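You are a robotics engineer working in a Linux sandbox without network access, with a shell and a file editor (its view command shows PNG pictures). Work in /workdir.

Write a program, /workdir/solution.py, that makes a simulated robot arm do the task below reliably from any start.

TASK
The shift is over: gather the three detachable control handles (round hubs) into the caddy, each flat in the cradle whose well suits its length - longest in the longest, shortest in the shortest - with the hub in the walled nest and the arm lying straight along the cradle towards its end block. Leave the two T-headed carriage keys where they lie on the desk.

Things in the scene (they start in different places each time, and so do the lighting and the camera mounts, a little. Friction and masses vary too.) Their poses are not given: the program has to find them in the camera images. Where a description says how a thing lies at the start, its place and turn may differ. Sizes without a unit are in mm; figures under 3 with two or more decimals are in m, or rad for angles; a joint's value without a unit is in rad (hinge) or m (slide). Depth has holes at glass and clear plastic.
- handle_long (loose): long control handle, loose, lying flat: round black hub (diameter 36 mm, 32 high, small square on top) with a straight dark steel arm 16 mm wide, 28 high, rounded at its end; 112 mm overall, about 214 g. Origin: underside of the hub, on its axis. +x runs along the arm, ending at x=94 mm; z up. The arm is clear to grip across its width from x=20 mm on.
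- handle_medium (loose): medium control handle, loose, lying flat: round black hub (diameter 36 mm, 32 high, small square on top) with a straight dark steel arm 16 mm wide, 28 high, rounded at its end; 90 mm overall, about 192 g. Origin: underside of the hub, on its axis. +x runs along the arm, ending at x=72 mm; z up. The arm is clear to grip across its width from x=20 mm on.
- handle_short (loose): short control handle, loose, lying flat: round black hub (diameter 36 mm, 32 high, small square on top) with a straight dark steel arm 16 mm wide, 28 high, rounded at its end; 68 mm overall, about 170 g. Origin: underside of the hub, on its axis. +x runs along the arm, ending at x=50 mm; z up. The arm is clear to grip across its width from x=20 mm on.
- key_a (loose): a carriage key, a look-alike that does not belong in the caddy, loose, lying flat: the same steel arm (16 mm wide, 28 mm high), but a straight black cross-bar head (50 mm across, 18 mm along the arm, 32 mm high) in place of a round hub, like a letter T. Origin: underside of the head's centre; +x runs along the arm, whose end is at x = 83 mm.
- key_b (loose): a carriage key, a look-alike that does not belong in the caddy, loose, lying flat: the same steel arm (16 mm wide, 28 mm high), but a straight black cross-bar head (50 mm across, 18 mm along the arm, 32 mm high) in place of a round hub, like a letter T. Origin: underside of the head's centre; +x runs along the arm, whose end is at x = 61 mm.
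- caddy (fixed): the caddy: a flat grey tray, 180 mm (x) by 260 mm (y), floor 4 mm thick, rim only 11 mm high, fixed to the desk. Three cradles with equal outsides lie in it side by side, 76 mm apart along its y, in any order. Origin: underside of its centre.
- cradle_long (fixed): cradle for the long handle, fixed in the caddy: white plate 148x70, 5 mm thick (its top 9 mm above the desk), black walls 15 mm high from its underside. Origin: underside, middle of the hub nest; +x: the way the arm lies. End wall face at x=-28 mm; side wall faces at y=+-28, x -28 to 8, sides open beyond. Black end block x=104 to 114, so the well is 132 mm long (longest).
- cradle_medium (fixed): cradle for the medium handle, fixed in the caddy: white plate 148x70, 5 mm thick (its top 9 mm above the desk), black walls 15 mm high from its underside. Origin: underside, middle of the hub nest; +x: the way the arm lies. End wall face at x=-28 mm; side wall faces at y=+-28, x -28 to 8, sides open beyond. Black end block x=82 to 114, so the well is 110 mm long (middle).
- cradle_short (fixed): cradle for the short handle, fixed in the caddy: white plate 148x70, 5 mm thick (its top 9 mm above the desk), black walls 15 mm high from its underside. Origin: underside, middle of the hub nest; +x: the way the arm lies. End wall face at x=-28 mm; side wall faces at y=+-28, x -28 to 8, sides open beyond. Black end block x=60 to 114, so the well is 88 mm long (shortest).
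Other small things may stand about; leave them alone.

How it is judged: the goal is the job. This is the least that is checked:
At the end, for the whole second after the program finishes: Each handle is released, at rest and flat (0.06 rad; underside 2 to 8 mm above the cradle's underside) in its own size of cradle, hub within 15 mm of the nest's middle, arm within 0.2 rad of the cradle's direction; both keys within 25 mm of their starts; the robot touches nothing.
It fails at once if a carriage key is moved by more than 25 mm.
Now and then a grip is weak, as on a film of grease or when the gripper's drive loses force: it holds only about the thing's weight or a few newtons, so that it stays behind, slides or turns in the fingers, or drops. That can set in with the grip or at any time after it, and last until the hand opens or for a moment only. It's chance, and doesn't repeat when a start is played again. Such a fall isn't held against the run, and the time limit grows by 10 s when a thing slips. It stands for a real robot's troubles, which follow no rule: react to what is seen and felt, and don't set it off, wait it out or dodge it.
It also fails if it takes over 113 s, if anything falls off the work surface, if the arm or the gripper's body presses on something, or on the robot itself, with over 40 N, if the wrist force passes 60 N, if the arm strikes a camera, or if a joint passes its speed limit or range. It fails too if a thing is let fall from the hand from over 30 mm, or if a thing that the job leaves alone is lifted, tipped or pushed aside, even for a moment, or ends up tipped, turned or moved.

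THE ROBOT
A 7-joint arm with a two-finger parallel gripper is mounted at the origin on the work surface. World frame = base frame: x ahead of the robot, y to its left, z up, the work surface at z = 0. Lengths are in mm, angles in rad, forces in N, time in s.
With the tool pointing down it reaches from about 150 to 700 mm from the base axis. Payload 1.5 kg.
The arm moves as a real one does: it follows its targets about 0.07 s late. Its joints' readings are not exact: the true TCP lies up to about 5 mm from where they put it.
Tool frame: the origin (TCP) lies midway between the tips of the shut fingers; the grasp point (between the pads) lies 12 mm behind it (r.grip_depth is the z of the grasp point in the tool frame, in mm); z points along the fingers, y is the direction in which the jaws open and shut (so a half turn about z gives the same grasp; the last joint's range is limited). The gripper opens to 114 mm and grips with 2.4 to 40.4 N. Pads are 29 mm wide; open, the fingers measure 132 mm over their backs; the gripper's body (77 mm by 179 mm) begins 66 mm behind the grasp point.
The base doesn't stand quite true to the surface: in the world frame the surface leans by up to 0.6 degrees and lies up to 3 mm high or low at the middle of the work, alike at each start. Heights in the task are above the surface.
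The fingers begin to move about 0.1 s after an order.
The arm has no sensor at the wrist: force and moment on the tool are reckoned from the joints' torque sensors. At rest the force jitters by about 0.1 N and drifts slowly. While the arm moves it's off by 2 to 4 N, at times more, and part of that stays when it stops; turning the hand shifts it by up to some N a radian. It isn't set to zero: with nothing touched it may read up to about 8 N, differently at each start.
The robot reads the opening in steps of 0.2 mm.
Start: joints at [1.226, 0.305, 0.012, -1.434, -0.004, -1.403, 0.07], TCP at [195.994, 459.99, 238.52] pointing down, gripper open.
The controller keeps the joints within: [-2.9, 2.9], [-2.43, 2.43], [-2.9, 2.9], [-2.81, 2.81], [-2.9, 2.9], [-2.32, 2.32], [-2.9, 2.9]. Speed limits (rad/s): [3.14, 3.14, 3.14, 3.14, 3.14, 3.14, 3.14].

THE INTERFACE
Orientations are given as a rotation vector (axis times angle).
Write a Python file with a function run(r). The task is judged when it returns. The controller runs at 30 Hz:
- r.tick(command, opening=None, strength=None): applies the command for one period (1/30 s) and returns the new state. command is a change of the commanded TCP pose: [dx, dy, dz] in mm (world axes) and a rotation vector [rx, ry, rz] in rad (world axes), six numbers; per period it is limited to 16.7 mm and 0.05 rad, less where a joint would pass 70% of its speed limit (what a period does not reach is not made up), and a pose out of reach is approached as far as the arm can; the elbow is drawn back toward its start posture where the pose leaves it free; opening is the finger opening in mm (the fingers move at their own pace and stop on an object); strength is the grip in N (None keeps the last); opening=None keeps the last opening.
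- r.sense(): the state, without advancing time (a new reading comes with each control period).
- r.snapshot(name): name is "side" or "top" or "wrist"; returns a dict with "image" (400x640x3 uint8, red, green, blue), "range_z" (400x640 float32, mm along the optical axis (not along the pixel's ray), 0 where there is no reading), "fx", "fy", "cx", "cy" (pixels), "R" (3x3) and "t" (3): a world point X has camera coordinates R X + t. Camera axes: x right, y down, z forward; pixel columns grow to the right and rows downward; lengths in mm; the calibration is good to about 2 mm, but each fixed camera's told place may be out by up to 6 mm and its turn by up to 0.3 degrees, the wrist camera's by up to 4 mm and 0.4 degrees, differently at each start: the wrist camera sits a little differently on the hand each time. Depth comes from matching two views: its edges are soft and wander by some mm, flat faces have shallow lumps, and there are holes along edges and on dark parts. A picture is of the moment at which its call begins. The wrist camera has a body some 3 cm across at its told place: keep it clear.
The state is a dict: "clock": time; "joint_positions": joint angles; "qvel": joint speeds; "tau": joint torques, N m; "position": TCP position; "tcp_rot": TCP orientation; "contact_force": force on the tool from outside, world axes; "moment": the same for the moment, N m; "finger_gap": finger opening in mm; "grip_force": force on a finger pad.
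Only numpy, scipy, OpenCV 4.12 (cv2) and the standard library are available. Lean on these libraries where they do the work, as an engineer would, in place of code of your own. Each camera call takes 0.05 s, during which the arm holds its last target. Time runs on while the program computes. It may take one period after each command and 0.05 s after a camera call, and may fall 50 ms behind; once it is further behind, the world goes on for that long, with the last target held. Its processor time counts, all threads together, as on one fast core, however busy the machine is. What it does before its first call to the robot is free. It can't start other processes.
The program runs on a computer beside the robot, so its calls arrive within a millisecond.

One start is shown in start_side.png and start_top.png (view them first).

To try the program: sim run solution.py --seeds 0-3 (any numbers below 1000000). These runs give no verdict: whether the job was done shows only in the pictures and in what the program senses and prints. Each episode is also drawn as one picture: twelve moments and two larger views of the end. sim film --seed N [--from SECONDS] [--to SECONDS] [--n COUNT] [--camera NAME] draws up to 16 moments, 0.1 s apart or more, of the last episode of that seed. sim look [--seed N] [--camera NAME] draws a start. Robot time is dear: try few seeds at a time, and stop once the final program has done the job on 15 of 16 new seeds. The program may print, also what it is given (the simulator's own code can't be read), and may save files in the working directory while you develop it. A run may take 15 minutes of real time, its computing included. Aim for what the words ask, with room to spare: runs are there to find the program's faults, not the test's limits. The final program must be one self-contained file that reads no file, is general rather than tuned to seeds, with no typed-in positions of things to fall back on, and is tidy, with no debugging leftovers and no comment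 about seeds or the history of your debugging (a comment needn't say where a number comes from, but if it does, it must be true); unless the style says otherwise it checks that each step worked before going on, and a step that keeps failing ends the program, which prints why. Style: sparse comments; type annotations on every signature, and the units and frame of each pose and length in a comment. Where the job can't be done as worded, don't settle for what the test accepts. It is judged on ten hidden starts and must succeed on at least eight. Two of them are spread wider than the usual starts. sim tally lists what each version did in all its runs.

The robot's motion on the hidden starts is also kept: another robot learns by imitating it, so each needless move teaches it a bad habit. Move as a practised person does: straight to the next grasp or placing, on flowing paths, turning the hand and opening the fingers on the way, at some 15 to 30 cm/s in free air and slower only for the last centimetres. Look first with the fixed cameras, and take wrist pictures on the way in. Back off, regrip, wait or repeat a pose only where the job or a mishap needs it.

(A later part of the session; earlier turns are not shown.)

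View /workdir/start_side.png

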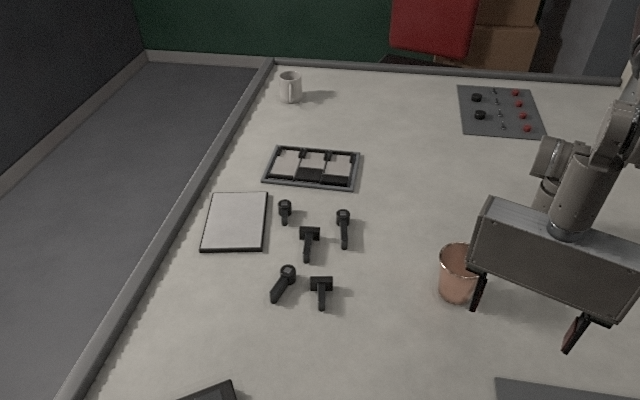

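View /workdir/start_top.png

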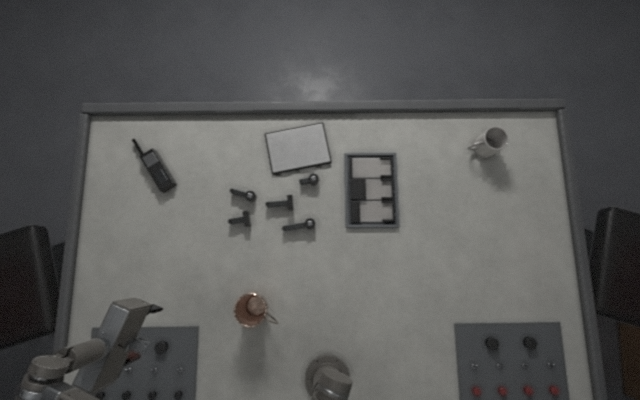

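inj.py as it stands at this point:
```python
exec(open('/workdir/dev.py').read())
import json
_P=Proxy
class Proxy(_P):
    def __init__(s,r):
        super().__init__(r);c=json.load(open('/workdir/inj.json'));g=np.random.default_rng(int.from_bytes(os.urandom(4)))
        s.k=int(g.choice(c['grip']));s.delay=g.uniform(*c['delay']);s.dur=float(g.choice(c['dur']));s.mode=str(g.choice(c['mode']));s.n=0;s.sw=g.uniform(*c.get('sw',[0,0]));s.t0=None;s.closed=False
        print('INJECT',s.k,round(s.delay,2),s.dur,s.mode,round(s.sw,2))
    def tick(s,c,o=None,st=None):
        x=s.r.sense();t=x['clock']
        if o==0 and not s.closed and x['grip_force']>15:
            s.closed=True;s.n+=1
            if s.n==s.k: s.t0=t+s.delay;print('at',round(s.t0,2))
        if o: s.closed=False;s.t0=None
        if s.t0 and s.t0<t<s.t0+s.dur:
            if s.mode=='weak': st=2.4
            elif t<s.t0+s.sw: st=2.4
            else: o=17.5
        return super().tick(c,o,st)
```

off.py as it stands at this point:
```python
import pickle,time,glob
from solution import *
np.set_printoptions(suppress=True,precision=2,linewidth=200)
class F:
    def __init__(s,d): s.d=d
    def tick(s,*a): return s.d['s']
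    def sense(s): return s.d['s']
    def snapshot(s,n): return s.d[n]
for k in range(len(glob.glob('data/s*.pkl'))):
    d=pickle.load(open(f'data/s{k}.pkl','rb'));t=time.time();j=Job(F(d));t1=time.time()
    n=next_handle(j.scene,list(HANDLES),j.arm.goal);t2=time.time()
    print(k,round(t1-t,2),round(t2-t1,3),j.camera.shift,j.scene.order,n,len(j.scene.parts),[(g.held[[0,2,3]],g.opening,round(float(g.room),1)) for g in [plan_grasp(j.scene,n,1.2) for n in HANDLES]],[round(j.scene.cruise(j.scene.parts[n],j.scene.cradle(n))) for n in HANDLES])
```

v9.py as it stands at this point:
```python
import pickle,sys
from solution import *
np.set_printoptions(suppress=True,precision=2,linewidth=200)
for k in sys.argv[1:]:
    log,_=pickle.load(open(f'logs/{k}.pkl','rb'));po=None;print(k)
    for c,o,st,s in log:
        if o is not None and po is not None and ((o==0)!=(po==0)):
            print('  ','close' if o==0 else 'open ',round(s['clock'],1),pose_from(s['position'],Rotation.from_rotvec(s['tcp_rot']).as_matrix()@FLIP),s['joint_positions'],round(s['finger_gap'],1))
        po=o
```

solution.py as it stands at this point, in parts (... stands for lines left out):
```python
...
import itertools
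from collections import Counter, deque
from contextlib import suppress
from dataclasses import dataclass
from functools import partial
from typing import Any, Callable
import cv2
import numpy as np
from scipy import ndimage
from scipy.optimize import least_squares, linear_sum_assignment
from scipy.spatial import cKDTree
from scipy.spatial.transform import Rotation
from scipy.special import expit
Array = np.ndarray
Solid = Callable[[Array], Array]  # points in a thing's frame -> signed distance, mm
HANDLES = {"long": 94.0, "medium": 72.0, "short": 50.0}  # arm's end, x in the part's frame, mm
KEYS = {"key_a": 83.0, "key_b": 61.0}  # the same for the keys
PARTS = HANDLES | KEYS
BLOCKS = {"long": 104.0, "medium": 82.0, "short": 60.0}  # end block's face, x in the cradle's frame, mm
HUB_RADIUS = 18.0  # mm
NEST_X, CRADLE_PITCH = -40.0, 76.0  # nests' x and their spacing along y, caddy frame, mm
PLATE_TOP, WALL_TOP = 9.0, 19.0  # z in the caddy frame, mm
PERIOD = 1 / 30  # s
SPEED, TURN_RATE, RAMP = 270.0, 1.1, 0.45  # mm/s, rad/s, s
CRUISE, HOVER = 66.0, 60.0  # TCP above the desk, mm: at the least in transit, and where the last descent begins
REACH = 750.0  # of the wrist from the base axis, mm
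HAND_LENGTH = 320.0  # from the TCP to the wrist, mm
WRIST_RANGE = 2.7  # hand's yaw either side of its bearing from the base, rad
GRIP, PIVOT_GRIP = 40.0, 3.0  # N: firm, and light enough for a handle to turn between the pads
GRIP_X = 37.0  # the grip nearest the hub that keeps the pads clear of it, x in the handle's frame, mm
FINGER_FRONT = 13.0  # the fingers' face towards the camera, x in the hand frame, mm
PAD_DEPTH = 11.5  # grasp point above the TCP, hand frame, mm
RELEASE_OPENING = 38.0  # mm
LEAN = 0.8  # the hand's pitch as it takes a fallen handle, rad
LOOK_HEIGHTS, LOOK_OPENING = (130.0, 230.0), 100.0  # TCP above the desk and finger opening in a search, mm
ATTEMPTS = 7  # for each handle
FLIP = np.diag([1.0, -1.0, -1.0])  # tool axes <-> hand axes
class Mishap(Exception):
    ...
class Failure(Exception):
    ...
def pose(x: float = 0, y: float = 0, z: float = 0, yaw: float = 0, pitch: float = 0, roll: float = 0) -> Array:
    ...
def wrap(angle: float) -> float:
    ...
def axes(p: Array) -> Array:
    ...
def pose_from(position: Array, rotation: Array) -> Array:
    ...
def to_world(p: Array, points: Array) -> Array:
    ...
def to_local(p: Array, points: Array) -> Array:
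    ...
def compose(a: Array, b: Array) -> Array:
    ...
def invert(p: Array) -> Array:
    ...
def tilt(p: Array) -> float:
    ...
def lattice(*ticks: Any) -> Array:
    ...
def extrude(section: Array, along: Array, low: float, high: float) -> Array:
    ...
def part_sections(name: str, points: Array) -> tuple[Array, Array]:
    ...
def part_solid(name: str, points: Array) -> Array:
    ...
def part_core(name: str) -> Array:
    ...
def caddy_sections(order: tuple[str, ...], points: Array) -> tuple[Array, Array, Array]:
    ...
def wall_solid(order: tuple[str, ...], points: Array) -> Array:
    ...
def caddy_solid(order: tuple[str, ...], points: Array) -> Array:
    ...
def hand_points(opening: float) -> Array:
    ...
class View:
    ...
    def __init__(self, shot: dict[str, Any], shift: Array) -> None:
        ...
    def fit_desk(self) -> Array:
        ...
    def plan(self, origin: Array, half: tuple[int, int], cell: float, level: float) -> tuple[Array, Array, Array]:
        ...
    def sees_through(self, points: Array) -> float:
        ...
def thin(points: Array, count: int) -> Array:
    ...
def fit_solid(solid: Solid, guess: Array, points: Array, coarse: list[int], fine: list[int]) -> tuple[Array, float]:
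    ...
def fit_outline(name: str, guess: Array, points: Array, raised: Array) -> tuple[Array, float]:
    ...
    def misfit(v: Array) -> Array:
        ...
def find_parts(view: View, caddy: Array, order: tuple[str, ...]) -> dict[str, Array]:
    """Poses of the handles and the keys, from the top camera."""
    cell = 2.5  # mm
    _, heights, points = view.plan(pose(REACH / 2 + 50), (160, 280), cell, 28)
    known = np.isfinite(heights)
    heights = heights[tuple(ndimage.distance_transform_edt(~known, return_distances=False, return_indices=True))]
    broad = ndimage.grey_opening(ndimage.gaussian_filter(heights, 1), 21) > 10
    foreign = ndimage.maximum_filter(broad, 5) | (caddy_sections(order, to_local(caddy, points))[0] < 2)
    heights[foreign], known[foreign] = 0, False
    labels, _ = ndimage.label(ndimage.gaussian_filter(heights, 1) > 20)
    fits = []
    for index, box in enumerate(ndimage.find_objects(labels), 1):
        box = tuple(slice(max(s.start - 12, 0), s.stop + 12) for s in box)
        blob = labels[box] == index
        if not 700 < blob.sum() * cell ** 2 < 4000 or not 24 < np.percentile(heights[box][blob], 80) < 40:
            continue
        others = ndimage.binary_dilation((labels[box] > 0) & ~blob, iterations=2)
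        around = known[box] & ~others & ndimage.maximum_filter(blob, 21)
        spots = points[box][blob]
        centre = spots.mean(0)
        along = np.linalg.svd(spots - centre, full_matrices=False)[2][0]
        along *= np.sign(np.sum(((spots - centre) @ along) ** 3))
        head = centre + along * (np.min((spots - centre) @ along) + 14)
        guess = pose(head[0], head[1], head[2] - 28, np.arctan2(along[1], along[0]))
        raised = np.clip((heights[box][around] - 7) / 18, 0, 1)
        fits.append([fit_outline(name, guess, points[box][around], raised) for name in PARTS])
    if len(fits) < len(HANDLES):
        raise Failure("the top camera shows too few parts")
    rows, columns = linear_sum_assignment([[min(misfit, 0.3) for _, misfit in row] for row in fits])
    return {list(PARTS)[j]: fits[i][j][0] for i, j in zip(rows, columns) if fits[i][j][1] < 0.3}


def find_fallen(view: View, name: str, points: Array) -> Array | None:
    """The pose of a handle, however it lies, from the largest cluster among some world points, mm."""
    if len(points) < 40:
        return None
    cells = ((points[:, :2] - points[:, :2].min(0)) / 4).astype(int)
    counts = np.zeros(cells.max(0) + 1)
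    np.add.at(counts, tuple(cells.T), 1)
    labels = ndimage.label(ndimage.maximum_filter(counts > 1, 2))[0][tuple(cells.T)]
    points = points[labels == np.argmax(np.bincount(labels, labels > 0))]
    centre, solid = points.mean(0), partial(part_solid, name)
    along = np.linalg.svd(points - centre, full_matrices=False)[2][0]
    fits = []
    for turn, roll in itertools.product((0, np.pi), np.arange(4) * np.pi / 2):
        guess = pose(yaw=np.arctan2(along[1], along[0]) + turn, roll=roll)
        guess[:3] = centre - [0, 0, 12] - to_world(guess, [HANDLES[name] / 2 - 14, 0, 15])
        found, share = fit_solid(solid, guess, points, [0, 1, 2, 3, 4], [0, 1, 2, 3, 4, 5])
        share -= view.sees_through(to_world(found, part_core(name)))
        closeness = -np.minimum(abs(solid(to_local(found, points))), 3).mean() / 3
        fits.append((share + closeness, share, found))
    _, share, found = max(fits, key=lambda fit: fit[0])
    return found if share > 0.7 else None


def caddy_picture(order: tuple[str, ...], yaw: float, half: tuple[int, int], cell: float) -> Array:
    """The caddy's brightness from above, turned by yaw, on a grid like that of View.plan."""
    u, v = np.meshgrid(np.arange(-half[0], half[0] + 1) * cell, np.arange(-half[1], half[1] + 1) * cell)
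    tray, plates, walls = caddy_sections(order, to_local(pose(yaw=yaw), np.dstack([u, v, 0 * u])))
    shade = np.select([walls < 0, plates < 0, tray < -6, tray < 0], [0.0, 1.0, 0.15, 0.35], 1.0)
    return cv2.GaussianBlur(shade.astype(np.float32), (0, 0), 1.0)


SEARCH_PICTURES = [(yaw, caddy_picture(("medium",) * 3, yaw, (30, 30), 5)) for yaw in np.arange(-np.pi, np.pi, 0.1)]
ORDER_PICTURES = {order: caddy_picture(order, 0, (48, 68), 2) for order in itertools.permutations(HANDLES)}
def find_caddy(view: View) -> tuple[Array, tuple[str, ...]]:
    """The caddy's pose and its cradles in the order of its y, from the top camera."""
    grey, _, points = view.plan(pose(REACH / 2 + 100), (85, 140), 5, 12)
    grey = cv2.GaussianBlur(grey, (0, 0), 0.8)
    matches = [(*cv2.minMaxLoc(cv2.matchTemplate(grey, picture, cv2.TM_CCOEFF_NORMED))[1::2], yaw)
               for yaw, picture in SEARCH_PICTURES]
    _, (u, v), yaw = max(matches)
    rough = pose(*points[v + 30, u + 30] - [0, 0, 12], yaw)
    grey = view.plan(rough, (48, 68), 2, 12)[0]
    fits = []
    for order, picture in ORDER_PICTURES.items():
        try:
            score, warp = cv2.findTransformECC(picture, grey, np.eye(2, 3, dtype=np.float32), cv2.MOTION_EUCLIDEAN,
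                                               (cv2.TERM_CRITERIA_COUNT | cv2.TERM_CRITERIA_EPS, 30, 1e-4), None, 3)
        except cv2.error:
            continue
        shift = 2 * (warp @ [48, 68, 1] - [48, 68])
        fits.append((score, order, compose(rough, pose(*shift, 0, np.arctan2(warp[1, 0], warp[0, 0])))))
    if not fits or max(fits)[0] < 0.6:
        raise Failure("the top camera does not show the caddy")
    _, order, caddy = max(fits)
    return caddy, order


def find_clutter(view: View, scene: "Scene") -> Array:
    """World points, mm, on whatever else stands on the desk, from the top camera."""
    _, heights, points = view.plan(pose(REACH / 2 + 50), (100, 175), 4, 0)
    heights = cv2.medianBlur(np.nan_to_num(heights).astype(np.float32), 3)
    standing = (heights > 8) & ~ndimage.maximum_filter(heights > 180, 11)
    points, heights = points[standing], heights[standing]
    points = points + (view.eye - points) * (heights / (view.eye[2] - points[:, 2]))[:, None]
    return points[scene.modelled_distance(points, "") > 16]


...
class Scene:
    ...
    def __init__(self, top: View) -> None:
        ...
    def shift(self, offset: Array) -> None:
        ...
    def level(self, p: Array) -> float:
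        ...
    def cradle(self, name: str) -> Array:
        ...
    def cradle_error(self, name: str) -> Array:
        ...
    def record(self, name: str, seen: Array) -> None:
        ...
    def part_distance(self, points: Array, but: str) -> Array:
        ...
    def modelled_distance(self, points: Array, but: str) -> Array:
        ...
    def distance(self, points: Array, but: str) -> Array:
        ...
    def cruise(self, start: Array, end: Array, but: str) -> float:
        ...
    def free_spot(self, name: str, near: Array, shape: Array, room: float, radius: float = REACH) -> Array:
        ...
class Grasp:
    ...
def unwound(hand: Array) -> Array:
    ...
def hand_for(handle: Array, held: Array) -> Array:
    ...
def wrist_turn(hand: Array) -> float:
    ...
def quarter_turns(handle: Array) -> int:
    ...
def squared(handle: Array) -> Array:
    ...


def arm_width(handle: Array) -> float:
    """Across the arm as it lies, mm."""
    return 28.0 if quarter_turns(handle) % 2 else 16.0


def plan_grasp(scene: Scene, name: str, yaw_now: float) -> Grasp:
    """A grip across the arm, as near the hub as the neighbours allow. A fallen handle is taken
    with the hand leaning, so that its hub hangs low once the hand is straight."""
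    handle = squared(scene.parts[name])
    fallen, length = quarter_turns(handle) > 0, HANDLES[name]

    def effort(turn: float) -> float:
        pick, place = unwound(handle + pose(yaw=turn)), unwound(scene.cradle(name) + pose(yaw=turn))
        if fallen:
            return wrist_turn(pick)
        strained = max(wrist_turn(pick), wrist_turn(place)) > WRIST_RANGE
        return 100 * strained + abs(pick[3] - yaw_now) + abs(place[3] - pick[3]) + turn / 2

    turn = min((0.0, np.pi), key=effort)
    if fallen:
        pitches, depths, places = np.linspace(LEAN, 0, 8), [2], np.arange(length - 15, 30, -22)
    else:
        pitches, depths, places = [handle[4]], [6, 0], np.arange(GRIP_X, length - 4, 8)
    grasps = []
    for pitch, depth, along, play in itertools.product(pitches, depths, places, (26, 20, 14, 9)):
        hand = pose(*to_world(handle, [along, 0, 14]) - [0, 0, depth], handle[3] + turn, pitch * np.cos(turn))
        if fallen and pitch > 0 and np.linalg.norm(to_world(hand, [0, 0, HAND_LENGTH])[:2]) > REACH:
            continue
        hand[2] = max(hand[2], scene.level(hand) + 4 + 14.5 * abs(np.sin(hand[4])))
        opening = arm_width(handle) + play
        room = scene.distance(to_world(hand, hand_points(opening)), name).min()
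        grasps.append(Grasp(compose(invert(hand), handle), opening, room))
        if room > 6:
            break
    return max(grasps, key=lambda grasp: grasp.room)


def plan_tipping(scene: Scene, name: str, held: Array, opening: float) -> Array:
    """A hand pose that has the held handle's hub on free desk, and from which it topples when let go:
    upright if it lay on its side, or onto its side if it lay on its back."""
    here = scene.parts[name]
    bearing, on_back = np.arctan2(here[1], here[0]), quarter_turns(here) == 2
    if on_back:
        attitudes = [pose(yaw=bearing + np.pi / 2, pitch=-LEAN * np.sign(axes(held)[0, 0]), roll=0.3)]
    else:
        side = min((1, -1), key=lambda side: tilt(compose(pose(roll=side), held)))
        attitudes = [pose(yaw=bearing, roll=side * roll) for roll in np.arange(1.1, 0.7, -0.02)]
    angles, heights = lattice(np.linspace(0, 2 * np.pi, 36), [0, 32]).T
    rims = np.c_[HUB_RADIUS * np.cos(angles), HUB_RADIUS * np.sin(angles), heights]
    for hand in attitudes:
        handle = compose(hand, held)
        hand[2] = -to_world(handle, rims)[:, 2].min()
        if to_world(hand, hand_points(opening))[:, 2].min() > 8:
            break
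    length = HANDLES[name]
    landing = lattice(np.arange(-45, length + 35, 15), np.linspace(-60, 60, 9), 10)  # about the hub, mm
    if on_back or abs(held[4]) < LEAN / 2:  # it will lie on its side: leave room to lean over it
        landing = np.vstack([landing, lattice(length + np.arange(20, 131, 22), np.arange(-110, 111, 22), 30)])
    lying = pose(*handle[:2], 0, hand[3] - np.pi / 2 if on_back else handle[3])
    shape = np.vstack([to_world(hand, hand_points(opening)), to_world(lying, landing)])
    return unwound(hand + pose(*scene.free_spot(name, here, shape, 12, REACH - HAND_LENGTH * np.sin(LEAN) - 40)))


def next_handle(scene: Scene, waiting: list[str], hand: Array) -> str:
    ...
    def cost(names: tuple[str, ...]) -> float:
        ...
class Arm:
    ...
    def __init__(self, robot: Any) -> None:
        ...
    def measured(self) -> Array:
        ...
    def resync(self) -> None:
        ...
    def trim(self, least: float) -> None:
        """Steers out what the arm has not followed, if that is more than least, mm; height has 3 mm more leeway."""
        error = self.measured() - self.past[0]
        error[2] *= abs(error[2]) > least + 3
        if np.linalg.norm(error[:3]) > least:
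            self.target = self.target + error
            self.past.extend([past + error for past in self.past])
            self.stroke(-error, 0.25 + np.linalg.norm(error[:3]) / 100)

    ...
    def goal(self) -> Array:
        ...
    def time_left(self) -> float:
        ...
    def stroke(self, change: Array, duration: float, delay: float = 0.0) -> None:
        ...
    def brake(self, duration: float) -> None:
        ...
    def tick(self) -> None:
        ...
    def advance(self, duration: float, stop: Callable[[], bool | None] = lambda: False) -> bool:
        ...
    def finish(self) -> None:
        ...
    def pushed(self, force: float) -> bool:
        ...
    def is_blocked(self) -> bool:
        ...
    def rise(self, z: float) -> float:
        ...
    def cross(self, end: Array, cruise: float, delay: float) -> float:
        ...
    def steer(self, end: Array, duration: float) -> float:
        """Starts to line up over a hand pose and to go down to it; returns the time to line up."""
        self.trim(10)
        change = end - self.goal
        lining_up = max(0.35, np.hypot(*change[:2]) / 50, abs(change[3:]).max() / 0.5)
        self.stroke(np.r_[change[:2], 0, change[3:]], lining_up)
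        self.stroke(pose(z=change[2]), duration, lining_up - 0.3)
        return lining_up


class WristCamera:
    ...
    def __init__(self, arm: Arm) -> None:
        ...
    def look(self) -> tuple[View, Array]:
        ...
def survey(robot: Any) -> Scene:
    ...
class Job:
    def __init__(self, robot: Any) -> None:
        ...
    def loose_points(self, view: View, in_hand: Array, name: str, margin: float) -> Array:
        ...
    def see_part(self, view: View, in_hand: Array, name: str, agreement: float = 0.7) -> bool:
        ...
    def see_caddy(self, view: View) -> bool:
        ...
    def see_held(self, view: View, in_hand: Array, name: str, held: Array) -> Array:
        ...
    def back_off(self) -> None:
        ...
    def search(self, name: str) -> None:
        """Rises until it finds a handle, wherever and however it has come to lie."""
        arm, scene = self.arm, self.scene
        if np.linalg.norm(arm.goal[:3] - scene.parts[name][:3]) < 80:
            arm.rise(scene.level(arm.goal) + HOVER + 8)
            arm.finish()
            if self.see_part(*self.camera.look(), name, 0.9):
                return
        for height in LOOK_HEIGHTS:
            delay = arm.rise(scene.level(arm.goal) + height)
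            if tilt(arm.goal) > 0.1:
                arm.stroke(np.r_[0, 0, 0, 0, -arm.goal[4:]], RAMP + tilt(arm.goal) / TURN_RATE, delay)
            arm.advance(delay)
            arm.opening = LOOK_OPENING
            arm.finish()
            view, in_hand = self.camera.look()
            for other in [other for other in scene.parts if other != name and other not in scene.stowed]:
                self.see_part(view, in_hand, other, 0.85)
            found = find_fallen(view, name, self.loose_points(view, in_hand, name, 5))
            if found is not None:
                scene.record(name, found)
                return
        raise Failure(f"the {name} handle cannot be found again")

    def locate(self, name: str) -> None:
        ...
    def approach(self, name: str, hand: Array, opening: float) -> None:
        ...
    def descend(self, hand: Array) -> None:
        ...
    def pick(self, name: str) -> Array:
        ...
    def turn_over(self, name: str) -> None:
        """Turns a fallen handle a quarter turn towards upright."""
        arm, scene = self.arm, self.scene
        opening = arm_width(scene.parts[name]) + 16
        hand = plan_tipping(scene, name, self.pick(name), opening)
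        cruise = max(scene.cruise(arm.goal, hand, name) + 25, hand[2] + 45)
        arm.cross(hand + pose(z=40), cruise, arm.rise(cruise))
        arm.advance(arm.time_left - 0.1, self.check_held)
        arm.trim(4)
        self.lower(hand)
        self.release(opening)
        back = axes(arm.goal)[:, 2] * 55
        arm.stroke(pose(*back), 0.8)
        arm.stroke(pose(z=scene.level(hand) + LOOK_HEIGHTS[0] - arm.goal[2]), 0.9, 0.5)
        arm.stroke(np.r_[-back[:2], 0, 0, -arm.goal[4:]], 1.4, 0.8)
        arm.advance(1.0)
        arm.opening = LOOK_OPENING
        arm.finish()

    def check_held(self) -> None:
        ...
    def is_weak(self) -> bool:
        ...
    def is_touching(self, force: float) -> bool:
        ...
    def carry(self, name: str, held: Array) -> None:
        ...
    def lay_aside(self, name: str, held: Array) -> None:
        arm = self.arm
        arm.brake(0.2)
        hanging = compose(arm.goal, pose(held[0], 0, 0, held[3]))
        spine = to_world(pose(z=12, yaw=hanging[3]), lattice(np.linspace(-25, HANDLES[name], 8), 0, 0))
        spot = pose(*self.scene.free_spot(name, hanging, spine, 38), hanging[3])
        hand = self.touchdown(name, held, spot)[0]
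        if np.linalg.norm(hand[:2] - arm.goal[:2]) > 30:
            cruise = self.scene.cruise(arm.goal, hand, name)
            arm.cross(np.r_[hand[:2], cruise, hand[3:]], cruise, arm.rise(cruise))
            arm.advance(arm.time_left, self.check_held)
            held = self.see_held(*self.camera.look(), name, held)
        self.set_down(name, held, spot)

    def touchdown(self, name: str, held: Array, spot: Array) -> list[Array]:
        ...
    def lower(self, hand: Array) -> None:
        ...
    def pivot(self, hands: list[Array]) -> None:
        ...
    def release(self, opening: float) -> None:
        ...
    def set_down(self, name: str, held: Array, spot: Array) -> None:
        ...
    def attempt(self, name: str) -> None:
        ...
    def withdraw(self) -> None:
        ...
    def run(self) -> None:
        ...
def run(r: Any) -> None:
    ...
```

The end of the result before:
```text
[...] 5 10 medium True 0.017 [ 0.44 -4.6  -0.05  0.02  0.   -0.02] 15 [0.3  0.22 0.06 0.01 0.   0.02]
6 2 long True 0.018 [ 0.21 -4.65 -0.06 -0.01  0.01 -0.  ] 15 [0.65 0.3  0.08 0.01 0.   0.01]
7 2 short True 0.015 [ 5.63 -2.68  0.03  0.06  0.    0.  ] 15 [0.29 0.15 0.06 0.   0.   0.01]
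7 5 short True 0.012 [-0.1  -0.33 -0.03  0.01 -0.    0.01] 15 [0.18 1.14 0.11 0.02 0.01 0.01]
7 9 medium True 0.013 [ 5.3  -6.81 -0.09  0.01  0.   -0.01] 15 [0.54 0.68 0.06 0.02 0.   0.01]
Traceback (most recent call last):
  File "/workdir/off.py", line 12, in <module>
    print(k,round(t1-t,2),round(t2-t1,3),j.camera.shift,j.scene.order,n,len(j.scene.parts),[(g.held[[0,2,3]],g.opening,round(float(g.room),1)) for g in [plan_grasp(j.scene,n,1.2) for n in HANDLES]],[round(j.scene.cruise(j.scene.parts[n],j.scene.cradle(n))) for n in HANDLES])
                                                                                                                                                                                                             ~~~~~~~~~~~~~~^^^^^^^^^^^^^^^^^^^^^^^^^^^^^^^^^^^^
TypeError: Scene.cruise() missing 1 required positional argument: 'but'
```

```bash
cd /workdir; sed -i 's/if self.see_part(\*self.camera.look(), name, 0.9):/if self.see_part(*self.camera.look(), name, 0.92) and tilt(scene.parts[name]) < 0.06:/' solution.py
sed -i 's/j.scene.cradle(n))) for/j.scene.cradle(n),n)) for/' off.py; python3 off.py | cut -c1-90
cat > flip.py <<'E'
exec(open('/workdir/dev.py').read())
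WRIST_RANGE=2.7
_pg=plan_grasp
def plan_grasp(scene,name,yaw): return _pg(scene,name,-3.0)
_src=open('/workdir/solution.py').read()
i=_src.index('def plan_grasp');exec(_src[i:_src.index('def plan_tipping')].replace('+ turn / 2','- turn * 5'))
E
sim run flip.py --seeds 20-20 | grep -v '   fit'; echo '{"grip":[1,2,3],"delay":[0.4,2.3],"dur":[0.5],"mode":["drop"],"sw":[0.0,0.2]}' > inj.json;  sim run inj.py --seeds 21-26 | grep -v '   fit'
```

```text
0 0.18 0.006 [1.4  1.36 0.  ] ('short', 'long', 'medium') long 5 [(array([-37.,  -8.,   0.
1 0.16 0.005 [ 1.13 -2.66  0.  ] ('medium', 'short', 'long') medium 5 [(array([-37.,  -8.,
2 0.17 0.005 [-1.09  0.24  0.  ] ('long', 'medium', 'short') long 5 [(array([-37.,  -8.,  
3 0.17 0.006 [2.07 0.69 0.  ] ('medium', 'long', 'short') long 5 [(array([-37.,  -8.,   0.
4 0.17 0.005 [-1.27  0.26  0.  ] ('medium', 'short', 'long') long 5 [(array([-37.,  -8.,  
5 0.17 0.005 [ 0.1  -1.29  0.  ] ('medium', 'long', 'short') short 5 [(array([-37.,  -8., 
6 0.17 0.005 [-0.71 -0.93  0.  ] ('long', 'medium', 'short') long 5 [(array([-37.,  -8.,  
7 0.16 0.005 [-3.56  1.19  0.  ] ('short', 'long', 'medium') long 5 [(array([-37.,  -8.,  
8 0.17 0.006 [-0.89  1.47  0.  ] ('medium', 'long', 'short') short 5 [(array([-37.,  -8., 
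9 0.19 0.005 [-0.68  1.78  0.  ] ('short', 'medium', 'long') short 5 [(array([-37.,  -8., 
10 0.18 0.005 [2.23 1.41 0.  ] ('long', 'short', 'medium') medium 5 [(array([-37.,  -8.,  
11 0.17 0.005 [ 1.35 -2.4   0.  ] ('medium', 'long', 'short') short 5 [(array([-37.,  -8.,
seed 20: ran (31.52 s, 0.17 s of it while the program computed)
  peaks (forces smoothed over 0.04 s; joint_speed as a share of its limit): {'wrist_N': 9.17, 'joint_speed': 0.27}
  printed:
    The medium handle, at 7.9 s: it does not lie properly in its cradle.
    The long handle, at 18.1 s: it does not lie properly in its cradle.
    The long handle lies 1.5 mm from its nest's middle, turned -0.004 rad and tilted 0.003 rad.
    The medium handle lies 1.6 mm from its nest's middle, turned -0.002 rad and tilted 0.003 rad.
    The short handle lies 6.8 mm from its nest's middle, turned -0.003 rad and tilted 0.005 rad.
    All three handles lie in their cradles.
    /workdir/logs/47.pkl 30.1667
seed 20 drawn, picture: /workdir/pics/film_61_20.png
1 run
seed 21: ran (14.34 s, 0.54 s of it while the program computed)
  peaks (forces smoothed over 0.04 s; joint_speed as a share of its limit): {'wrist_N': 9.32, 'joint_speed': 0.28}
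  printed:
    INJECT 1 0.56 0.5 drop 0.18
    at 3.89
    The long handle, at 4.6 s: it is not in the fingers.
    The long handle, at 10.7 s: it does not lie properly in its cradle.
    Stopped: the long handle cannot be found again.
    /workdir/logs/48.pkl 12.8667
seed 22: ran (29.41 s, 0.21 s of it while the program computed)
  peaks (forces smoothed over 0.04 s; joint_speed as a share of its limit): {'wrist_N': 22.69, 'joint_speed': 0.29}
  printed:
    INJECT 3 0.82 0.5 drop 0.09
    The short handle, at 14.6 s: it does not lie properly in its cradle.
    at 18.22
    The short handle, at 19.0 s: it does not lie properly in its cradle.
    The long handle lies 1.6 mm from its nest's middle, turned 0.011 rad and tilted 0.020 rad.
    The medium handle lies 9.4 mm from its nest's middle, turned 0.019 rad and tilted 0.007 rad.
    The short handle lies 8.9 mm from its nest's middle, turned -0.021 rad and tilted 0.005 rad.
    All three handles lie in their cradles.
    /workdir/logs/49.pkl 28.0
seed 23: ran (32.67 s, 0.29 s of it while the program computed)
  peaks (forces smoothed over 0.04 s; joint_speed as a share of its limit): {'wrist_N': 7.59, 'joint_speed': 0.58}
  printed:
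    INJECT 1 1.19 0.5 drop 0.15
    at 4.18
    The medium handle, at 4.9 s: it is not in the fingers.
    The medium handle is not upright: turning it over.
    The long handle lies 1.3 mm from its nest's middle, turned -0.004 rad and tilted 0.008 rad.
    The medium handle lies 0.3 mm from its nest's middle, turned -0.009 rad and tilted 0.009 rad.
    The short handle lies 0.2 mm from its nest's middle, turned -0.007 rad and tilted 0.013 rad.
    All three handles lie in their cradles.
    /workdir/logs/51.pkl 31.325
seed 24: ran (25.67 s, 0.14 s of it while the program computed)
  peaks (forces smoothed over 0.04 s; joint_speed as a share of its limit): {'wrist_N': 9.89, 'joint_speed': 0.38}
  printed:
    INJECT 2 2.24 0.5 drop 0.11
    at 12.44
    The long handle, at 17.7 s: it is not in the fingers.
    The long handle lies 0.5 mm from its nest's middle, turned 0.005 rad and tilted 0.006 rad.
    The medium handle lies 5.3 mm from its nest's middle, turned 0.002 rad and tilted 0.004 rad.
    The short handle lies 1.3 mm from its nest's middle, turned -0.007 rad and tilted 0.010 rad.
    All three handles lie in their cradles.
    /workdir/logs/50.pkl 24.325
seed 25: ran (32.87 s, 0.27 s of it while the program computed)
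  peaks (forces smoothed over 0.04 s; joint_speed as a share of its limit): {'wrist_N': 12.4, 'joint_speed': 0.41}
  printed:
    INJECT 3 1.39 0.5 drop 0.11
    at 17.63
    The long handle, at 18.3 s: it is not in the fingers.
    The long handle, at 22.7 s: it does not lie properly in its cradle.
    The long handle, at 26.3 s: it is not in the fingers.
    The long handle lies 1.5 mm from its nest's middle, turned -0.007 rad and tilted 0.003 rad.
    The medium handle lies 2.1 mm from its nest's middle, turned 0.008 rad and tilted 0.003 rad.
    The short handle lies 2.9 mm from its nest's middle, turned 0.000 rad and tilted 0.002 rad.
    All three handles lie in their cradles.
    /workdir/logs/52.pkl 31.5167
seed 26: ran (26.24 s, 0.19 s of it while the program computed)
  peaks (forces smoothed over 0.04 s; joint_speed as a share of its limit): {'wrist_N': 16.5, 'joint_speed': 0.26}
  printed:
    INJECT 2 0.93 0.5 drop 0.09
    at 11.37
    The long handle, at 12.1 s: it is not in the fingers.
    The long handle lies 2.1 mm from its nest's middle, turned -0.000 rad and tilted 0.010 rad.
    The medium handle lies 1.4 mm from its nest's middle, turned 0.010 rad and tilted 0.011 rad.
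    The short handle lies 8.3 mm from its nest's middle, turned 0.017 rad and tilted 0.018 rad.
    All three handles lie in their cradles.
    /workdir/logs/53.pkl 24.8917
seed 21 drawn, picture: /workdir/pics/film_67_21.png
seed 22 drawn, picture: /workdir/pics/film_67_22.png
seed 23 drawn, picture: /workdir/pics/film_67_23.png
seed 24 drawn, picture: /workdir/pics/film_67_24.png
seed 25 drawn, picture: /workdir/pics/film_67_25.png
seed 26 drawn, picture: /workdir/pics/film_67_26.png
6 run
```

```bash
cd /workdir; cat > replay.py <<'E'
import sys
exec(open('/workdir/dev.py').read())
class R:
    def __init__(s,k): s.log,s.shots=pickle.load(open(f'logs/{k}.pkl','rb'));s.i=s.j=0;s.st=None
    def tick(s,*a):
        s.st=s.log[s.i][3];s.i+=1;return s.st
    def sense(s): return s.st
    def snapshot(s,n):
        x=s.shots[s.j];s.j+=1;print(f'  [{s.j-1}] t={x[2]["clock"]:.2f}',x[2]['position'].round(1),round(x[2]['finger_gap'],1));return x[1]
try: _run(R(sys.argv[1]))
except IndexError: print('log ended')
E
python3 replay.py 49 | cut -c1-150; python3 replay.py 47 | cut -c1-150 | head -32;  python3 replay.py 48 | cut -c1-150| tail -42
```

```text
  [0] t=0.03 [192.  460.  236.5] 114.3
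  [1] t=0.23 [192.  460.  236.5] 114.3
  [2] t=2.18 [454.2 159.2  75.4] 42.1
   fit long 1823 [445.52 120.43   3.97   1.07  -0.     0.  ] d [ 4.79 -3.16 -0.07  0.01 -0.    0.  ] 0.97 15ms
  [3] t=3.60 [454.2 147.1  26.2] 15.8
   fit long 1303 [-33.25   0.    -9.75   0.    -0.     0.  ] d [ 3.75  0.   -1.75  0.   -0.    0.  ] 0.99 14ms
  [4] t=5.78 [ 499.  -338.3   72.6] 15.8
   fit long 1343 [-32.88   0.    -9.88   0.    -0.01   0.  ] d [ 0.37  0.   -0.14  0.   -0.    0.  ] 0.98 9ms
   fit caddy 2492 [ 501.07 -342.02    5.78    1.66    0.      0.  ] d [-1.28  1.21  0.96  0.    0.    0.  ] 1.0 16ms
  [5] t=7.00 [ 501.6 -348.6   23.7] 33.6
   fit long 1317 [ 504.92 -380.33   14.58    1.67    0.     -0.02] d [ 0.24  1.53 -0.21  0.01  0.   -0.02] 0.96 15ms
  [6] t=9.75 [602.2 209.2  80.3] 42.1
   fit short 1315 [603.36 178.21   3.83   1.47  -0.     0.01] d [ 0.83 -0.33 -0.1   0.02 -0.    0.01] 0.96 9ms
  [7] t=11.17 [599.2 215.3  21.3] 15.8
   fit short 660 [-41.94   0.    -8.57   0.     0.     0.  ] d [-4.94  0.   -0.57  0.    0.    0.  ] 0.98 10ms
  [8] t=13.55 [ 575.  -327.4   74.7] 15.8
   fit short 605 [-41.85   0.    -8.5    0.     0.     0.  ] d [0.08 0.   0.07 0.   0.   0.  ] 0.96 8ms
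   fit caddy 2381 [ 502.27 -342.32    5.64    1.66    0.      0.  ] d [ 1.19 -0.31 -0.46 -0.    0.    0.  ] 0.99 17ms
  [9] t=14.57 [ 580.5 -322.    30.8] 33.4
   fit short 835 [ 586.4  -362.41   16.87    1.66   -0.15    0.  ] d [ 4.9  13.03  2.23  0.   -0.15  0.  ] 0.95 18ms
The short handle, at 14.6 s: it does not lie properly in its cradle.
  [10] t=15.15 [ 580.3 -325.    72.6] 38.0
   fit short 684 [ 586.38 -362.27   17.12    1.66   -0.15    0.  ] d [-0.02  0.14  0.25  0.   -0.    0.  ] 0.93 14ms
  [11] t=15.80 [ 581.4 -323.   135.3] 55.7
   fit medium 0 [651.9  107.02   3.97   1.29   0.     0.  ] d [0. 0. 0. 0. 0. 0.] 0.0 0ms
   fit key_a 0 [478.93 275.54   3.98   2.08   0.     0.  ] d [0. 0. 0. 0. 0. 0.] 0.0 0ms
   fit key_b 0 [619.   286.67   3.67   1.07   0.     0.  ] d [0. 0. 0. 0. 0. 0.] 0.0 0ms
   fit short 519 [ 586.46 -362.12   17.45    1.67   -0.15    0.01] d [-0.77 -1.07 -1.54 -0.   -0.15  0.01] 1.0 15ms
   fit short 519 [ 570.45 -364.61   32.45    1.64   -0.28    1.53] d [-1.85 -2.08 -1.54 -0.03 -0.28 -0.04] 0.78 14ms
   fit short 519 [ 586.97 -365.51   49.01    1.67   -0.06    3.14] d [-0.26 -4.46  0.01 -0.   -0.06 -0.  ] 0.98 13ms
   fit short 519 [ 602.5  -363.94   33.17    1.56   -0.28    4.7 ] d [ 0.34 -4.38 -0.82 -0.11 -0.28 -0.01] 0.8 15ms
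   fit short 519 [ 586.53 -338.21   19.24    4.84   -0.04    0.06] d [ 1.49  0.95  0.25  0.03 -0.04  0.06] 0.62 11ms
   fit short 519 [ 596.83 -327.97   34.65    4.85   -0.21    1.6 ] d [-3.14  9.7   0.66  0.04 -0.21  0.03] 0.71 22ms
   fit short 519 [ 583.65 -336.56   50.55    4.87    0.05    3.17] d [-1.4   2.6   1.55  0.05  0.05  0.03] 0.67 14ms
   fit short 519 [ 575.27 -328.44   34.19    4.63   -0.21    4.73] d [ 5.14 12.21  0.19 -0.18 -0.21  0.01] 0.71 19ms
  [12] t=16.28 [ 585.4 -319.   103.8] 45.3
   fit short 630 [ 586.46 -362.32   17.13    1.66   -0.15   -0.01] d [-0.   -0.2  -1.23 -0.   -0.   -0.01] 0.98 15ms
  [13] t=17.67 [ 574.5 -329.7   33.8] 15.8
   fit short 769 [-32.54  -0.    -8.72   0.     0.01   0.  ] d [ 3.56  0.   -0.66  0.    0.01  0.  ] 0.99 8ms
  [14] t=18.12 [ 583.  -336.    73.2] 15.8
   fit short 783 [-32.51  -0.    -8.73   0.     0.01   0.  ] d [ 0.03  0.   -0.01  0.   -0.    0.  ] 0.97 8ms
   fit caddy 2321 [ 501.9  -342.56    5.67    1.66    0.      0.  ] d [-0.37 -0.24 -0.88  0.    0.    0.  ] 0.99 15ms
  [15] t=19.03 [ 582.1 -339.5   45.7] 34.7
   fit short 739 [ 580.89 -366.15   17.86    1.66    0.05   -0.19] d [-0.32  9.35  3.19 -0.    0.05 -0.19] 0.93 16ms
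The short handle, at 19.0 s: it does not lie properly in its cradle.
  [16] t=19.58 [ 579.5 -342.5   71.9] 38.0
   fit short 587 [ 578.61 -366.05   14.66    1.64    0.      0.01] d [-2.28  0.1  -3.19 -0.02 -0.05  0.19] 0.96 16ms
  [17] t=22.17 [661.1 141.2  82.3] 42.1
   fit medium 1166 [652.12 103.86   3.97   1.33   0.    -0.01] d [ 0.22 -3.16 -0.14  0.04  0.   -0.01] 0.94 14ms
  [18] t=23.62 [651.7 143.1  21. ] 15.8
   fit medium 862 [-45.03   0.    -8.02   0.     0.     0.  ] d [-8.03  0.   -0.02  0.    0.    0.  ] 0.98 9ms
  [19] t=25.97 [ 429.5 -337.6   81.5] 15.8
   fit medium 882 [-44.87   0.    -7.97   0.     0.     0.  ] d [ 0.17  0.    0.04  0.   -0.    0.  ] 0.97 8ms
   fit caddy 2357 [ 500.6  -341.89    5.81    1.66    0.      0.  ] d [-1.3   0.67  0.9  -0.    0.    0.  ] 0.99 16ms
  [20] t=27.18 [ 429.3 -337.2   21.9] 33.6
   fit medium 979 [ 434.96 -381.74   14.37    1.68    0.      0.01] d [ 6.42  6.87 -0.44  0.02  0.    0.01] 0.94 10ms
  [21] t=28.00 [ 427.3 -339.   132.5] 38.0
The long handle lies 1.6 mm from its nest's middle, turned 0.011 rad and tilted 0.020 rad.
The medium handle lies 9.4 mm from its nest's middle, turned 0.019 rad and tilted 0.007 rad.
The short handle lies 8.9 mm from its nest's middle, turned -0.021 rad and tilted 0.005 rad.
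All three handles lie in their cradles.
  [0] t=0.03 [192.  460.  236.5] 114.3
  [1] t=0.20 [192.  460.  236.5] 114.3
  [2] t=3.02 [556.5 310.8  77.2] 42.1
   fit medium 1751 [561.55 277.23   5.87   1.56   0.     0.01] d [ 1.88  3.33  0.06 -0.02  0.    0.01] 0.98 15ms
  [3] t=4.43 [555.6 308.6  30.5] 15.8
   fit medium 1182 [-17.37   0.   -10.26   0.    -0.13   0.  ] d [19.63  0.   -2.26  0.   -0.13  0.  ] 0.94 16ms
  [4] t=6.82 [ 577.5 -234.7   82.9] 15.8
   fit medium 1190 [-17.05   0.   -10.24   0.    -0.13   0.  ] d [0.32 0.   0.02 0.   0.   0.  ] 0.96 8ms
The medium handle, at 7.9 s: it slipped as it was lifted.
  [5] t=7.90 [ 578.7 -234.3   32.1] 33.6
   fit medium 0 [561.62 277.29   5.7    1.56   0.     0.  ] d [0. 0. 0. 0. 0. 0.] 0.0 0ms
  [6] t=8.52 [ 580.1 -233.8   80.9] 38.0
   fit long 0 [582.66 -23.39   7.79   1.21   0.     0.  ] d [0. 0. 0. 0. 0. 0.] 0.0 0ms
   fit key_b 0 [389.11  70.6    7.82   1.59   0.     0.  ] d [0. 0. 0. 0. 0. 0.] 0.0 0ms
   fit short 0 [498.53 107.55   7.21   1.64   0.     0.  ] d [0. 0. 0. 0. 0. 0.] 0.0 0ms
   fit key_a 0 [640.71 216.19   5.91   1.33   0.     0.  ] d [0. 0. 0. 0. 0. 0.] 0.0 0ms
   fit medium 630 [ 581.86 -264.74   18.88    1.59   -0.11   -0.01] d [ 1.17  7.47 -3.64  0.02 -0.11 -0.01] 0.99 20ms
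   fit medium 630 [ 565.3  -268.96   34.49    1.66   -0.2     1.57] d [-0.39  3.31 -3.03  0.08 -0.2   0.  ] 0.85 15ms
   fit medium 630 [ 581.41 -267.11   50.47    1.59   -0.04    3.13] d [ 0.72  5.09 -2.05  0.01 -0.04 -0.01] 0.97 10ms
   fit medium 630 [ 597.02 -268.56   33.84    1.5    -0.19    4.75] d [ 1.33  3.57 -3.68 -0.08 -0.19  0.04] 0.85 12ms
   fit medium 630 [ 583.34 -213.94   21.16    4.66   -0.03    0.01] d [ 2.85 14.27 -1.36 -0.06 -0.03  0.01] 0.77 18ms
   fit medium 630 [ 604.59 -214.54   37.96    4.55   -0.09    1.58] d [ 9.1  13.6   0.44 -0.17 -0.09  0.01] 0.84 17ms
   fit medium 630 [ 583.96 -214.35   52.52    4.65    0.04    3.12] d [ 3.46 13.85  0.   -0.07  0.04 -0.02] 0.77 16ms
   fit medium 630 [ 573.26 -210.28   37.82    4.61   -0.09    4.71] d [ 7.77 17.99  0.3  -0.11 -0.09  0.  ] 0.84 20ms
  [7] t=9.17 [ 580.4 -233.9  143. ] 55.7
   fit medium 568 [ 581.99 -264.87   18.92    1.59   -0.11   -0.  ] d [ 0.13 -0.14  1.36 -0.01  0.    0.01] 0.97 16ms
The medium handle, at 13.1 s: the grip is not sound.
  [8] t=9.73 [ 583.8 -222.3  107. ] 46.8
   fit medium 579 [ 581.72 -265.05   18.93    1.57   -0.11   -0.  ] d [-0.27 -0.18  0.01 -0.02 -0.   -0.  ] 0.97 8ms
  [9] t=11.12 [ 575.8 -228.1   38.2] 15.8
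   fit long 0 [582.66 -23.39   6.47   1.21   0.     0.  ] d [0. 0. 0. 0. 0. 0.] 0.0 0ms
   fit key_b 0 [389.11  70.6    6.5    1.59   0.     0.  ] d [0. 0. 0. 0. 0. 0.] 0.0 0ms
   fit long 1084 [528.63  97.65  22.56   1.58  -0.02   1.46] d [ 4.42 -7.33  0.9   0.17 -0.02 -0.11] 0.84 10ms
   fit long 1084 [544.05  96.84  37.29   1.49   0.05   3.22] d [ 5.01 -5.82  0.63  0.07  0.05  0.08] 0.94 9ms
   fit long 1084 [561.47  95.46  24.74   1.45  -0.03   4.7 ] d [ 7.62 -4.87  3.08  0.04 -0.03 -0.01] 0.81 7ms
  [7] t=6.43 [542.  138.2  88.4] 46.0
   fit long 1771 [543.44  95.79   6.15   1.5    0.    -0.02] d [ 0.38 -0.33 -0.37  0.01 -0.   -0.02] 0.97 10ms
  [8] t=7.85 [538.1 131.5  24.7] 15.8
   fit long 1215 [-37.87  -0.    -7.81  -0.     0.01   0.  ] d [-0.87  0.    0.19  0.    0.01  0.  ] 0.99 7ms
  [9] t=9.70 [ 657.1 -250.    75.1] 15.8
   fit long 1275 [-37.79  -0.    -7.94  -0.     0.     0.  ] d [ 0.08  0.   -0.14  0.   -0.    0.  ] 0.98 8ms
   fit caddy 2485 [ 588.21 -236.36    6.77    1.32    0.      0.  ] d [-1.01  0.51  0.38 -0.01  0.    0.  ] 1.0 14ms
  [10] t=10.72 [ 661.2 -245.    30.7] 33.6
   fit long 1438 [ 653.39 -281.18   17.76    1.33   -0.09   -0.  ] d [ 1.51 12.82  1.99  0.01 -0.09 -0.  ] 0.97 24ms
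The long handle, at 10.7 s: it does not lie properly in its cradle.
  [11] t=11.30 [ 660.9 -248.1   73.2] 38.0
   fit long 1005 [ 653.37 -281.05   17.83    1.32   -0.09   -0.01] d [-0.02  0.14  0.07 -0.   -0.   -0.01] 0.95 9ms
  [12] t=11.95 [ 662.  -247.3  137. ] 55.7
   fit short 0 [516.45 -21.88   5.5    1.    -0.03  -0.04] d [0. 0. 0. 0. 0. 0.] 0.0 0ms
   fit key_b 0 [433.65  99.59   8.99   1.32   0.06  -0.02] d [0. 0. 0. 0. 0. 0.] 0.0 0ms
   fit medium 0 [654.11 128.46   6.71   1.18   0.    -0.  ] d [0. 0. 0. 0. 0. 0.] 0.0 0ms
   fit key_a 0 [613.92 248.7    6.38   1.92   0.03   0.  ] d [0. 0. 0. 0. 0. 0.] 0.0 0ms
   fit long 1185 [ 886.45 -312.34    0.7     1.59   -0.06    0.08] d [ 5.85  4.15  0.08  0.03 -0.06  0.08] 0.42 22ms
   fit long 1185 [ 879.81 -293.37   26.18    1.57   -0.01    1.96] d [14.22 22.85 10.56  0.01 -0.01  0.39] 0.5 41ms
   fit long 1185 [ 888.79 -312.28   31.77    1.59   -0.01    3.2 ] d [ 8.2   4.21  1.16  0.04 -0.01  0.06] 0.44 15ms
   fit long 1185 [ 909.1  -309.23   16.25    1.61   -0.03    5.01] d [13.51  7.53  0.63  0.05 -0.03  0.3 ] 0.45 31ms
   fit long 1185 [ 890.11 -235.55    1.21    4.67   -0.05    0.05] d [ 8.35 14.95  0.6  -0.02 -0.05  0.05] 0.42 29ms
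   fit long 1185 [ 909.99 -226.06   15.8     4.64   -0.      1.21] d [13.23 24.71  0.18 -0.05 -0.   -0.36] 0.47 16ms
   fit long 1185 [ 884.08 -220.3    31.5     4.68    0.02    3.8 ] d [ 2.32 30.2   0.88 -0.02  0.02  0.66] 0.48 19ms
   fit long 1185 [ 880.87 -216.74   27.06    4.69    0.01    4.26] d [14.1  33.5  11.44 -0.    0.01 -0.45] 0.52 22ms
  [13] t=12.87 [ 660.5 -249.2  242.1] 99.9
   fit short 0 [516.45 -21.88   5.5    1.    -0.03  -0.04] d [0. 0. 0. 0. 0. 0.] 0.0 0ms
   fit key_b 0 [433.65  99.59   8.99   1.32   0.06  -0.02] d [0. 0. 0. 0. 0. 0.] 0.0 0ms
   fit medium 0 [654.11 128.46   6.71   1.18   0.    -0.  ] d [0. 0. 0. 0. 0. 0.] 0.0 0ms
   fit key_a 0 [613.92 248.7    6.38   1.92   0.03   0.  ] d [0. 0. 0. 0. 0. 0.] 0.0 0ms
   fit long 2380 [ 888.72 -345.33    4.06    1.58   -0.06    0.2 ] d [-4.1   1.59 -0.46  0.01 -0.06  0.2 ] 0.18 22ms
   fit long 2380 [ 879.22 -347.87   24.43    1.56   -0.02    1.55] d [ 1.41 -0.98  4.91 -0.01 -0.02 -0.02] 0.22 18ms
   fit long 2380 [ 894.5  -345.75   33.88    1.59   -0.      3.18] d [ 1.69  1.17 -0.64  0.03 -0.    0.04] 0.19 4ms
   fit long 2380 [ 911.36 -346.92   25.47    1.61   -0.01    4.69] d [ 3.54  0.03  5.95  0.04 -0.01 -0.03] 0.22 11ms
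   fit long 2380 [ 895.05 -277.48    4.71    4.7    -0.33    0.05] d [ 2.1   3.45  0.19 -0.01 -0.33  0.05] 0.12 15ms
   fit long 2380 [ 911.35 -275.4    24.02    4.68   -0.02    1.53] d [ 3.4   5.55  4.5  -0.03 -0.02 -0.04] 0.23 22ms
   fit long 2380 [ 894.57 -272.32   33.82    4.69   -0.      3.16] d [ 1.61  8.6  -0.7  -0.02 -0.    0.02] 0.19 8ms
   fit long 2380 [ 879.67 -273.91   25.2     4.73   -0.02    4.67] d [ 1.71  6.98  5.68  0.02 -0.02 -0.04] 0.23 22ms
Stopped: the long handle cannot be found again.
```

```bash
cd /workdir; python3 - <<'E'
s=open('solution.py').read()
def rep(a,b):
    global s
    assert s.count(a)==1,(a,s.count(a));s=s.replace(a,b)
def sect(a,b,new):
    global s
    i=s.index(a);j=s.index(b,i);s=s[:i]+new+s[j:]
rep("        self.trim(10)\n","")
rep('''        """Steers out what the arm has not followed, if that is more than least, mm; height has 3 mm more leeway."""''','''        """Steers out what the arm has not followed, if that is more than least, mm (5 mm more in height).
        Only for an arm that is at rest or going straight down."""''')
rep("least + 3","least + 5")
rep('''        arm.advance(arm.time_left - 0.1, self.check_held)
        arm.trim(4)''','''        arm.advance(arm.time_left, self.check_held)
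        arm.trim(5)''')
rep("view.plan(pose(REACH / 2 + 50), (100, 175), 4, 0)","view.plan(pose(500), (125, 190), 4, 0)")
rep("view.plan(pose(REACH / 2 + 50), (160, 280), cell, 28)","view.plan(pose(450), (160, 280), cell, 28)")
rep("view.plan(pose(REACH / 2 + 100), (85, 140), 5, 12)","view.plan(pose(480), (90, 140), 5, 12)")
sect("def find_fallen","def caddy_picture",'''def largest_clusters(points: Array, count: int) -> list[Array]:
    """Groups of world points, mm, that hang together in plan, the largest first."""
    if len(points) == 0:
        return []
    cells = tuple(((points[:, :2] - points[:, :2].min(0)) / 4).astype(int).T)
    filled = np.zeros(np.max(cells, 1) + 1)
    np.add.at(filled, cells, 1)
    labels = ndimage.label(ndimage.maximum_filter(filled > 1, 2))[0][cells]
    return [points[labels == label] for label, _ in Counter(labels[labels > 0]).most_common(count)]


def fit_any_way_up(view: View, name: str, points: Array) -> tuple[Array, float]:
    """The pose of a handle, however it lies, from world points on it, mm, and how well it agrees (0 to 1)."""
    centre, solid = points.mean(0), partial(part_solid, name)
    along = np.linalg.svd(points - centre, full_matrices=False)[2][0]
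    fits = []
    for turn, roll in itertools.product((0, np.pi), np.arange(4) * np.pi / 2):
        guess = pose(yaw=np.arctan2(along[1], along[0]) + turn, roll=roll)
        guess[:3] = centre - [0, 0, 12] - to_world(guess, [HANDLES[name] / 2 - 14, 0, 15])
        found, share = fit_solid(solid, guess, points, [0, 1, 2, 3, 4], [0, 1, 2, 3, 4, 5])
        share -= view.sees_through(to_world(found, part_core(name)))
        misfit = np.minimum(abs(solid(to_local(found, points))), 3).mean() / 3
        fits.append((share - misfit, found, share))
    return max(fits, key=lambda fit: fit[0])[1:]


''')
sect("            found = find_fallen","        raise Failure(f\"the {name} handle cannot be found",'''            for cluster in largest_clusters(self.loose_points(view, in_hand, name, 5), 3):
                found, share = fit_any_way_up(view, name, cluster)
                if share > 0.7:
                    scene.record(name, found)
                    return
''')
open('solution.py','w').write(s)
E
sed -i 's/^_pg=plan_grasp//; /^def plan_grasp(scene,name,yaw)/d' flip.py
sim run flip.py --seeds 20-20 | grep -v '   fit';  sim run inj.py --seeds 21-26 | grep -v '   fit'
```

```text
seed 20: ran (22.53 s, 0.15 s of it while the program computed)
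  peaks (forces smoothed over 0.04 s; joint_speed as a share of its limit): {'wrist_N': 7.41, 'joint_speed': 0.29}
  printed:
    The long handle lies 1.6 mm from its nest's middle, turned 0.004 rad and tilted 0.004 rad.
    The medium handle lies 0.8 mm from its nest's middle, turned 0.002 rad and tilted 0.003 rad.
    The short handle lies 1.2 mm from its nest's middle, turned -0.022 rad and tilted 0.011 rad.
    All three handles lie in their cradles.
    /workdir/logs/54.pkl 21.1833
seed 20 drawn, picture: /workdir/pics/film_68_20.png
1 run
seed 21: ran (24.61 s, 0.26 s of it while the program computed)
  peaks (forces smoothed over 0.04 s; joint_speed as a share of its limit): {'wrist_N': 7.21, 'joint_speed': 0.3}
  printed:
    INJECT 2 1.05 0.5 drop 0.14
    at 11.25
    The medium handle, at 12.0 s: it is not in the fingers.
    The long handle lies 1.1 mm from its nest's middle, turned -0.006 rad and tilted 0.003 rad.
    The medium handle lies 2.0 mm from its nest's middle, turned -0.012 rad and tilted 0.001 rad.
    The short handle lies 0.9 mm from its nest's middle, turned -0.013 rad and tilted 0.007 rad.
    All three handles lie in their cradles.
    /workdir/logs/55.pkl 23.2083
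seed 22: ran (27.88 s, 0.13 s of it while the program computed)
  peaks (forces smoothed over 0.04 s; joint_speed as a share of its limit): {'wrist_N': 6.75, 'joint_speed': 0.29}
  printed:
    INJECT 3 1.77 0.5 drop 0.04
    at 20.15
    The medium handle, at 20.9 s: it is not in the fingers.
    The long handle lies 1.0 mm from its nest's middle, turned 0.003 rad and tilted 0.008 rad.
    The medium handle lies 0.6 mm from its nest's middle, turned 0.012 rad and tilted 0.006 rad.
    The short handle lies 1.0 mm from its nest's middle, turned -0.005 rad and tilted 0.007 rad.
    All three handles lie in their cradles.
    /workdir/logs/56.pkl 26.5333
seed 23: ran (26.41 s, 0.28 s of it while the program computed)
  peaks (forces smoothed over 0.04 s; joint_speed as a share of its limit): {'wrist_N': 9.02, 'joint_speed': 0.44}
  printed:
    INJECT 1 0.72 0.5 drop 0.08
    at 3.69
    The medium handle, at 4.4 s: it is not in the fingers.
    The short handle, at 13.4 s: it slipped as it was lifted.
    The long handle lies 1.0 mm from its nest's middle, turned -0.006 rad and tilted 0.010 rad.
    The medium handle lies 1.2 mm from its nest's middle, turned -0.003 rad and tilted 0.008 rad.
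    The short handle lies 1.4 mm from its nest's middle, turned 0.001 rad and tilted 0.017 rad.
    All three handles lie in their cradles.
    /workdir/logs/57.pkl 24.9917
seed 24: ran (26.54 s, 0.17 s of it while the program computed)
  peaks (forces smoothed over 0.04 s; joint_speed as a share of its limit): {'wrist_N': 11.54, 'joint_speed': 0.38}
  printed:
    INJECT 3 2.1 0.5 drop 0.17
    The short handle, at 4.2 s: it slipped as it was lifted.
    at 15.69
    The long handle lies 0.5 mm from its nest's middle, turned 0.007 rad and tilted 0.006 rad.
    The medium handle lies 6.4 mm from its nest's middle, turned 0.015 rad and tilted 0.008 rad.
    The short handle lies 1.1 mm from its nest's middle, turned 0.015 rad and tilted 0.004 rad.
    All three handles lie in their cradles.
    /workdir/logs/58.pkl 25.1417
seed 25: ran (25.25 s, 0.2 s of it while the program computed)
  peaks (forces smoothed over 0.04 s; joint_speed as a share of its limit): {'wrist_N': 13.59, 'joint_speed': 0.56}
  printed:
    INJECT 2 1.28 0.5 drop 0.09
    at 11.27
    The short handle, at 12.0 s: it is not in the fingers.
    The long handle lies 0.1 mm from its nest's middle, turned 0.006 rad and tilted 0.006 rad.
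    The medium handle lies 0.2 mm from its nest's middle, turned 0.010 rad and tilted 0.005 rad.
    The short handle lies 1.1 mm from its nest's middle, turned -0.002 rad and tilted 0.007 rad.
    All three handles lie in their cradles.
    /workdir/logs/59.pkl 23.9
seed 26: ran (43.29 s, 0.38 s of it while the program computed)
  peaks (forces smoothed over 0.04 s; joint_speed as a share of its limit): {'wrist_N': 8.46, 'joint_speed': 0.6}
  printed:
    INJECT 1 1.33 0.5 drop 0.14
    at 4.44
    The medium handle, at 5.1 s: it is not in the fingers.
    The medium handle is not upright: turning it over.
    The medium handle is not upright: turning it over.
    The long handle lies 1.7 mm from its nest's middle, turned -0.004 rad and tilted 0.007 rad.
    The medium handle lies 1.1 mm from its nest's middle, turned -0.008 rad and tilted 0.006 rad.
    The short handle lies 1.4 mm from its nest's middle, turned -0.008 rad and tilted 0.018 rad.
    All three handles lie in their cradles.
    /workdir/logs/60.pkl 41.9417
seed 21 drawn, picture: /workdir/pics/film_74_21.png
seed 22 drawn, picture: /workdir/pics/film_74_22.png
seed 23 drawn, picture: /workdir/pics/film_74_23.png
seed 24 drawn, picture: /workdir/pics/film_74_24.png
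seed 25 drawn, picture: /workdir/pics/film_74_25.png
seed 26 drawn, picture: /workdir/pics/film_74_26.png
6 run
```

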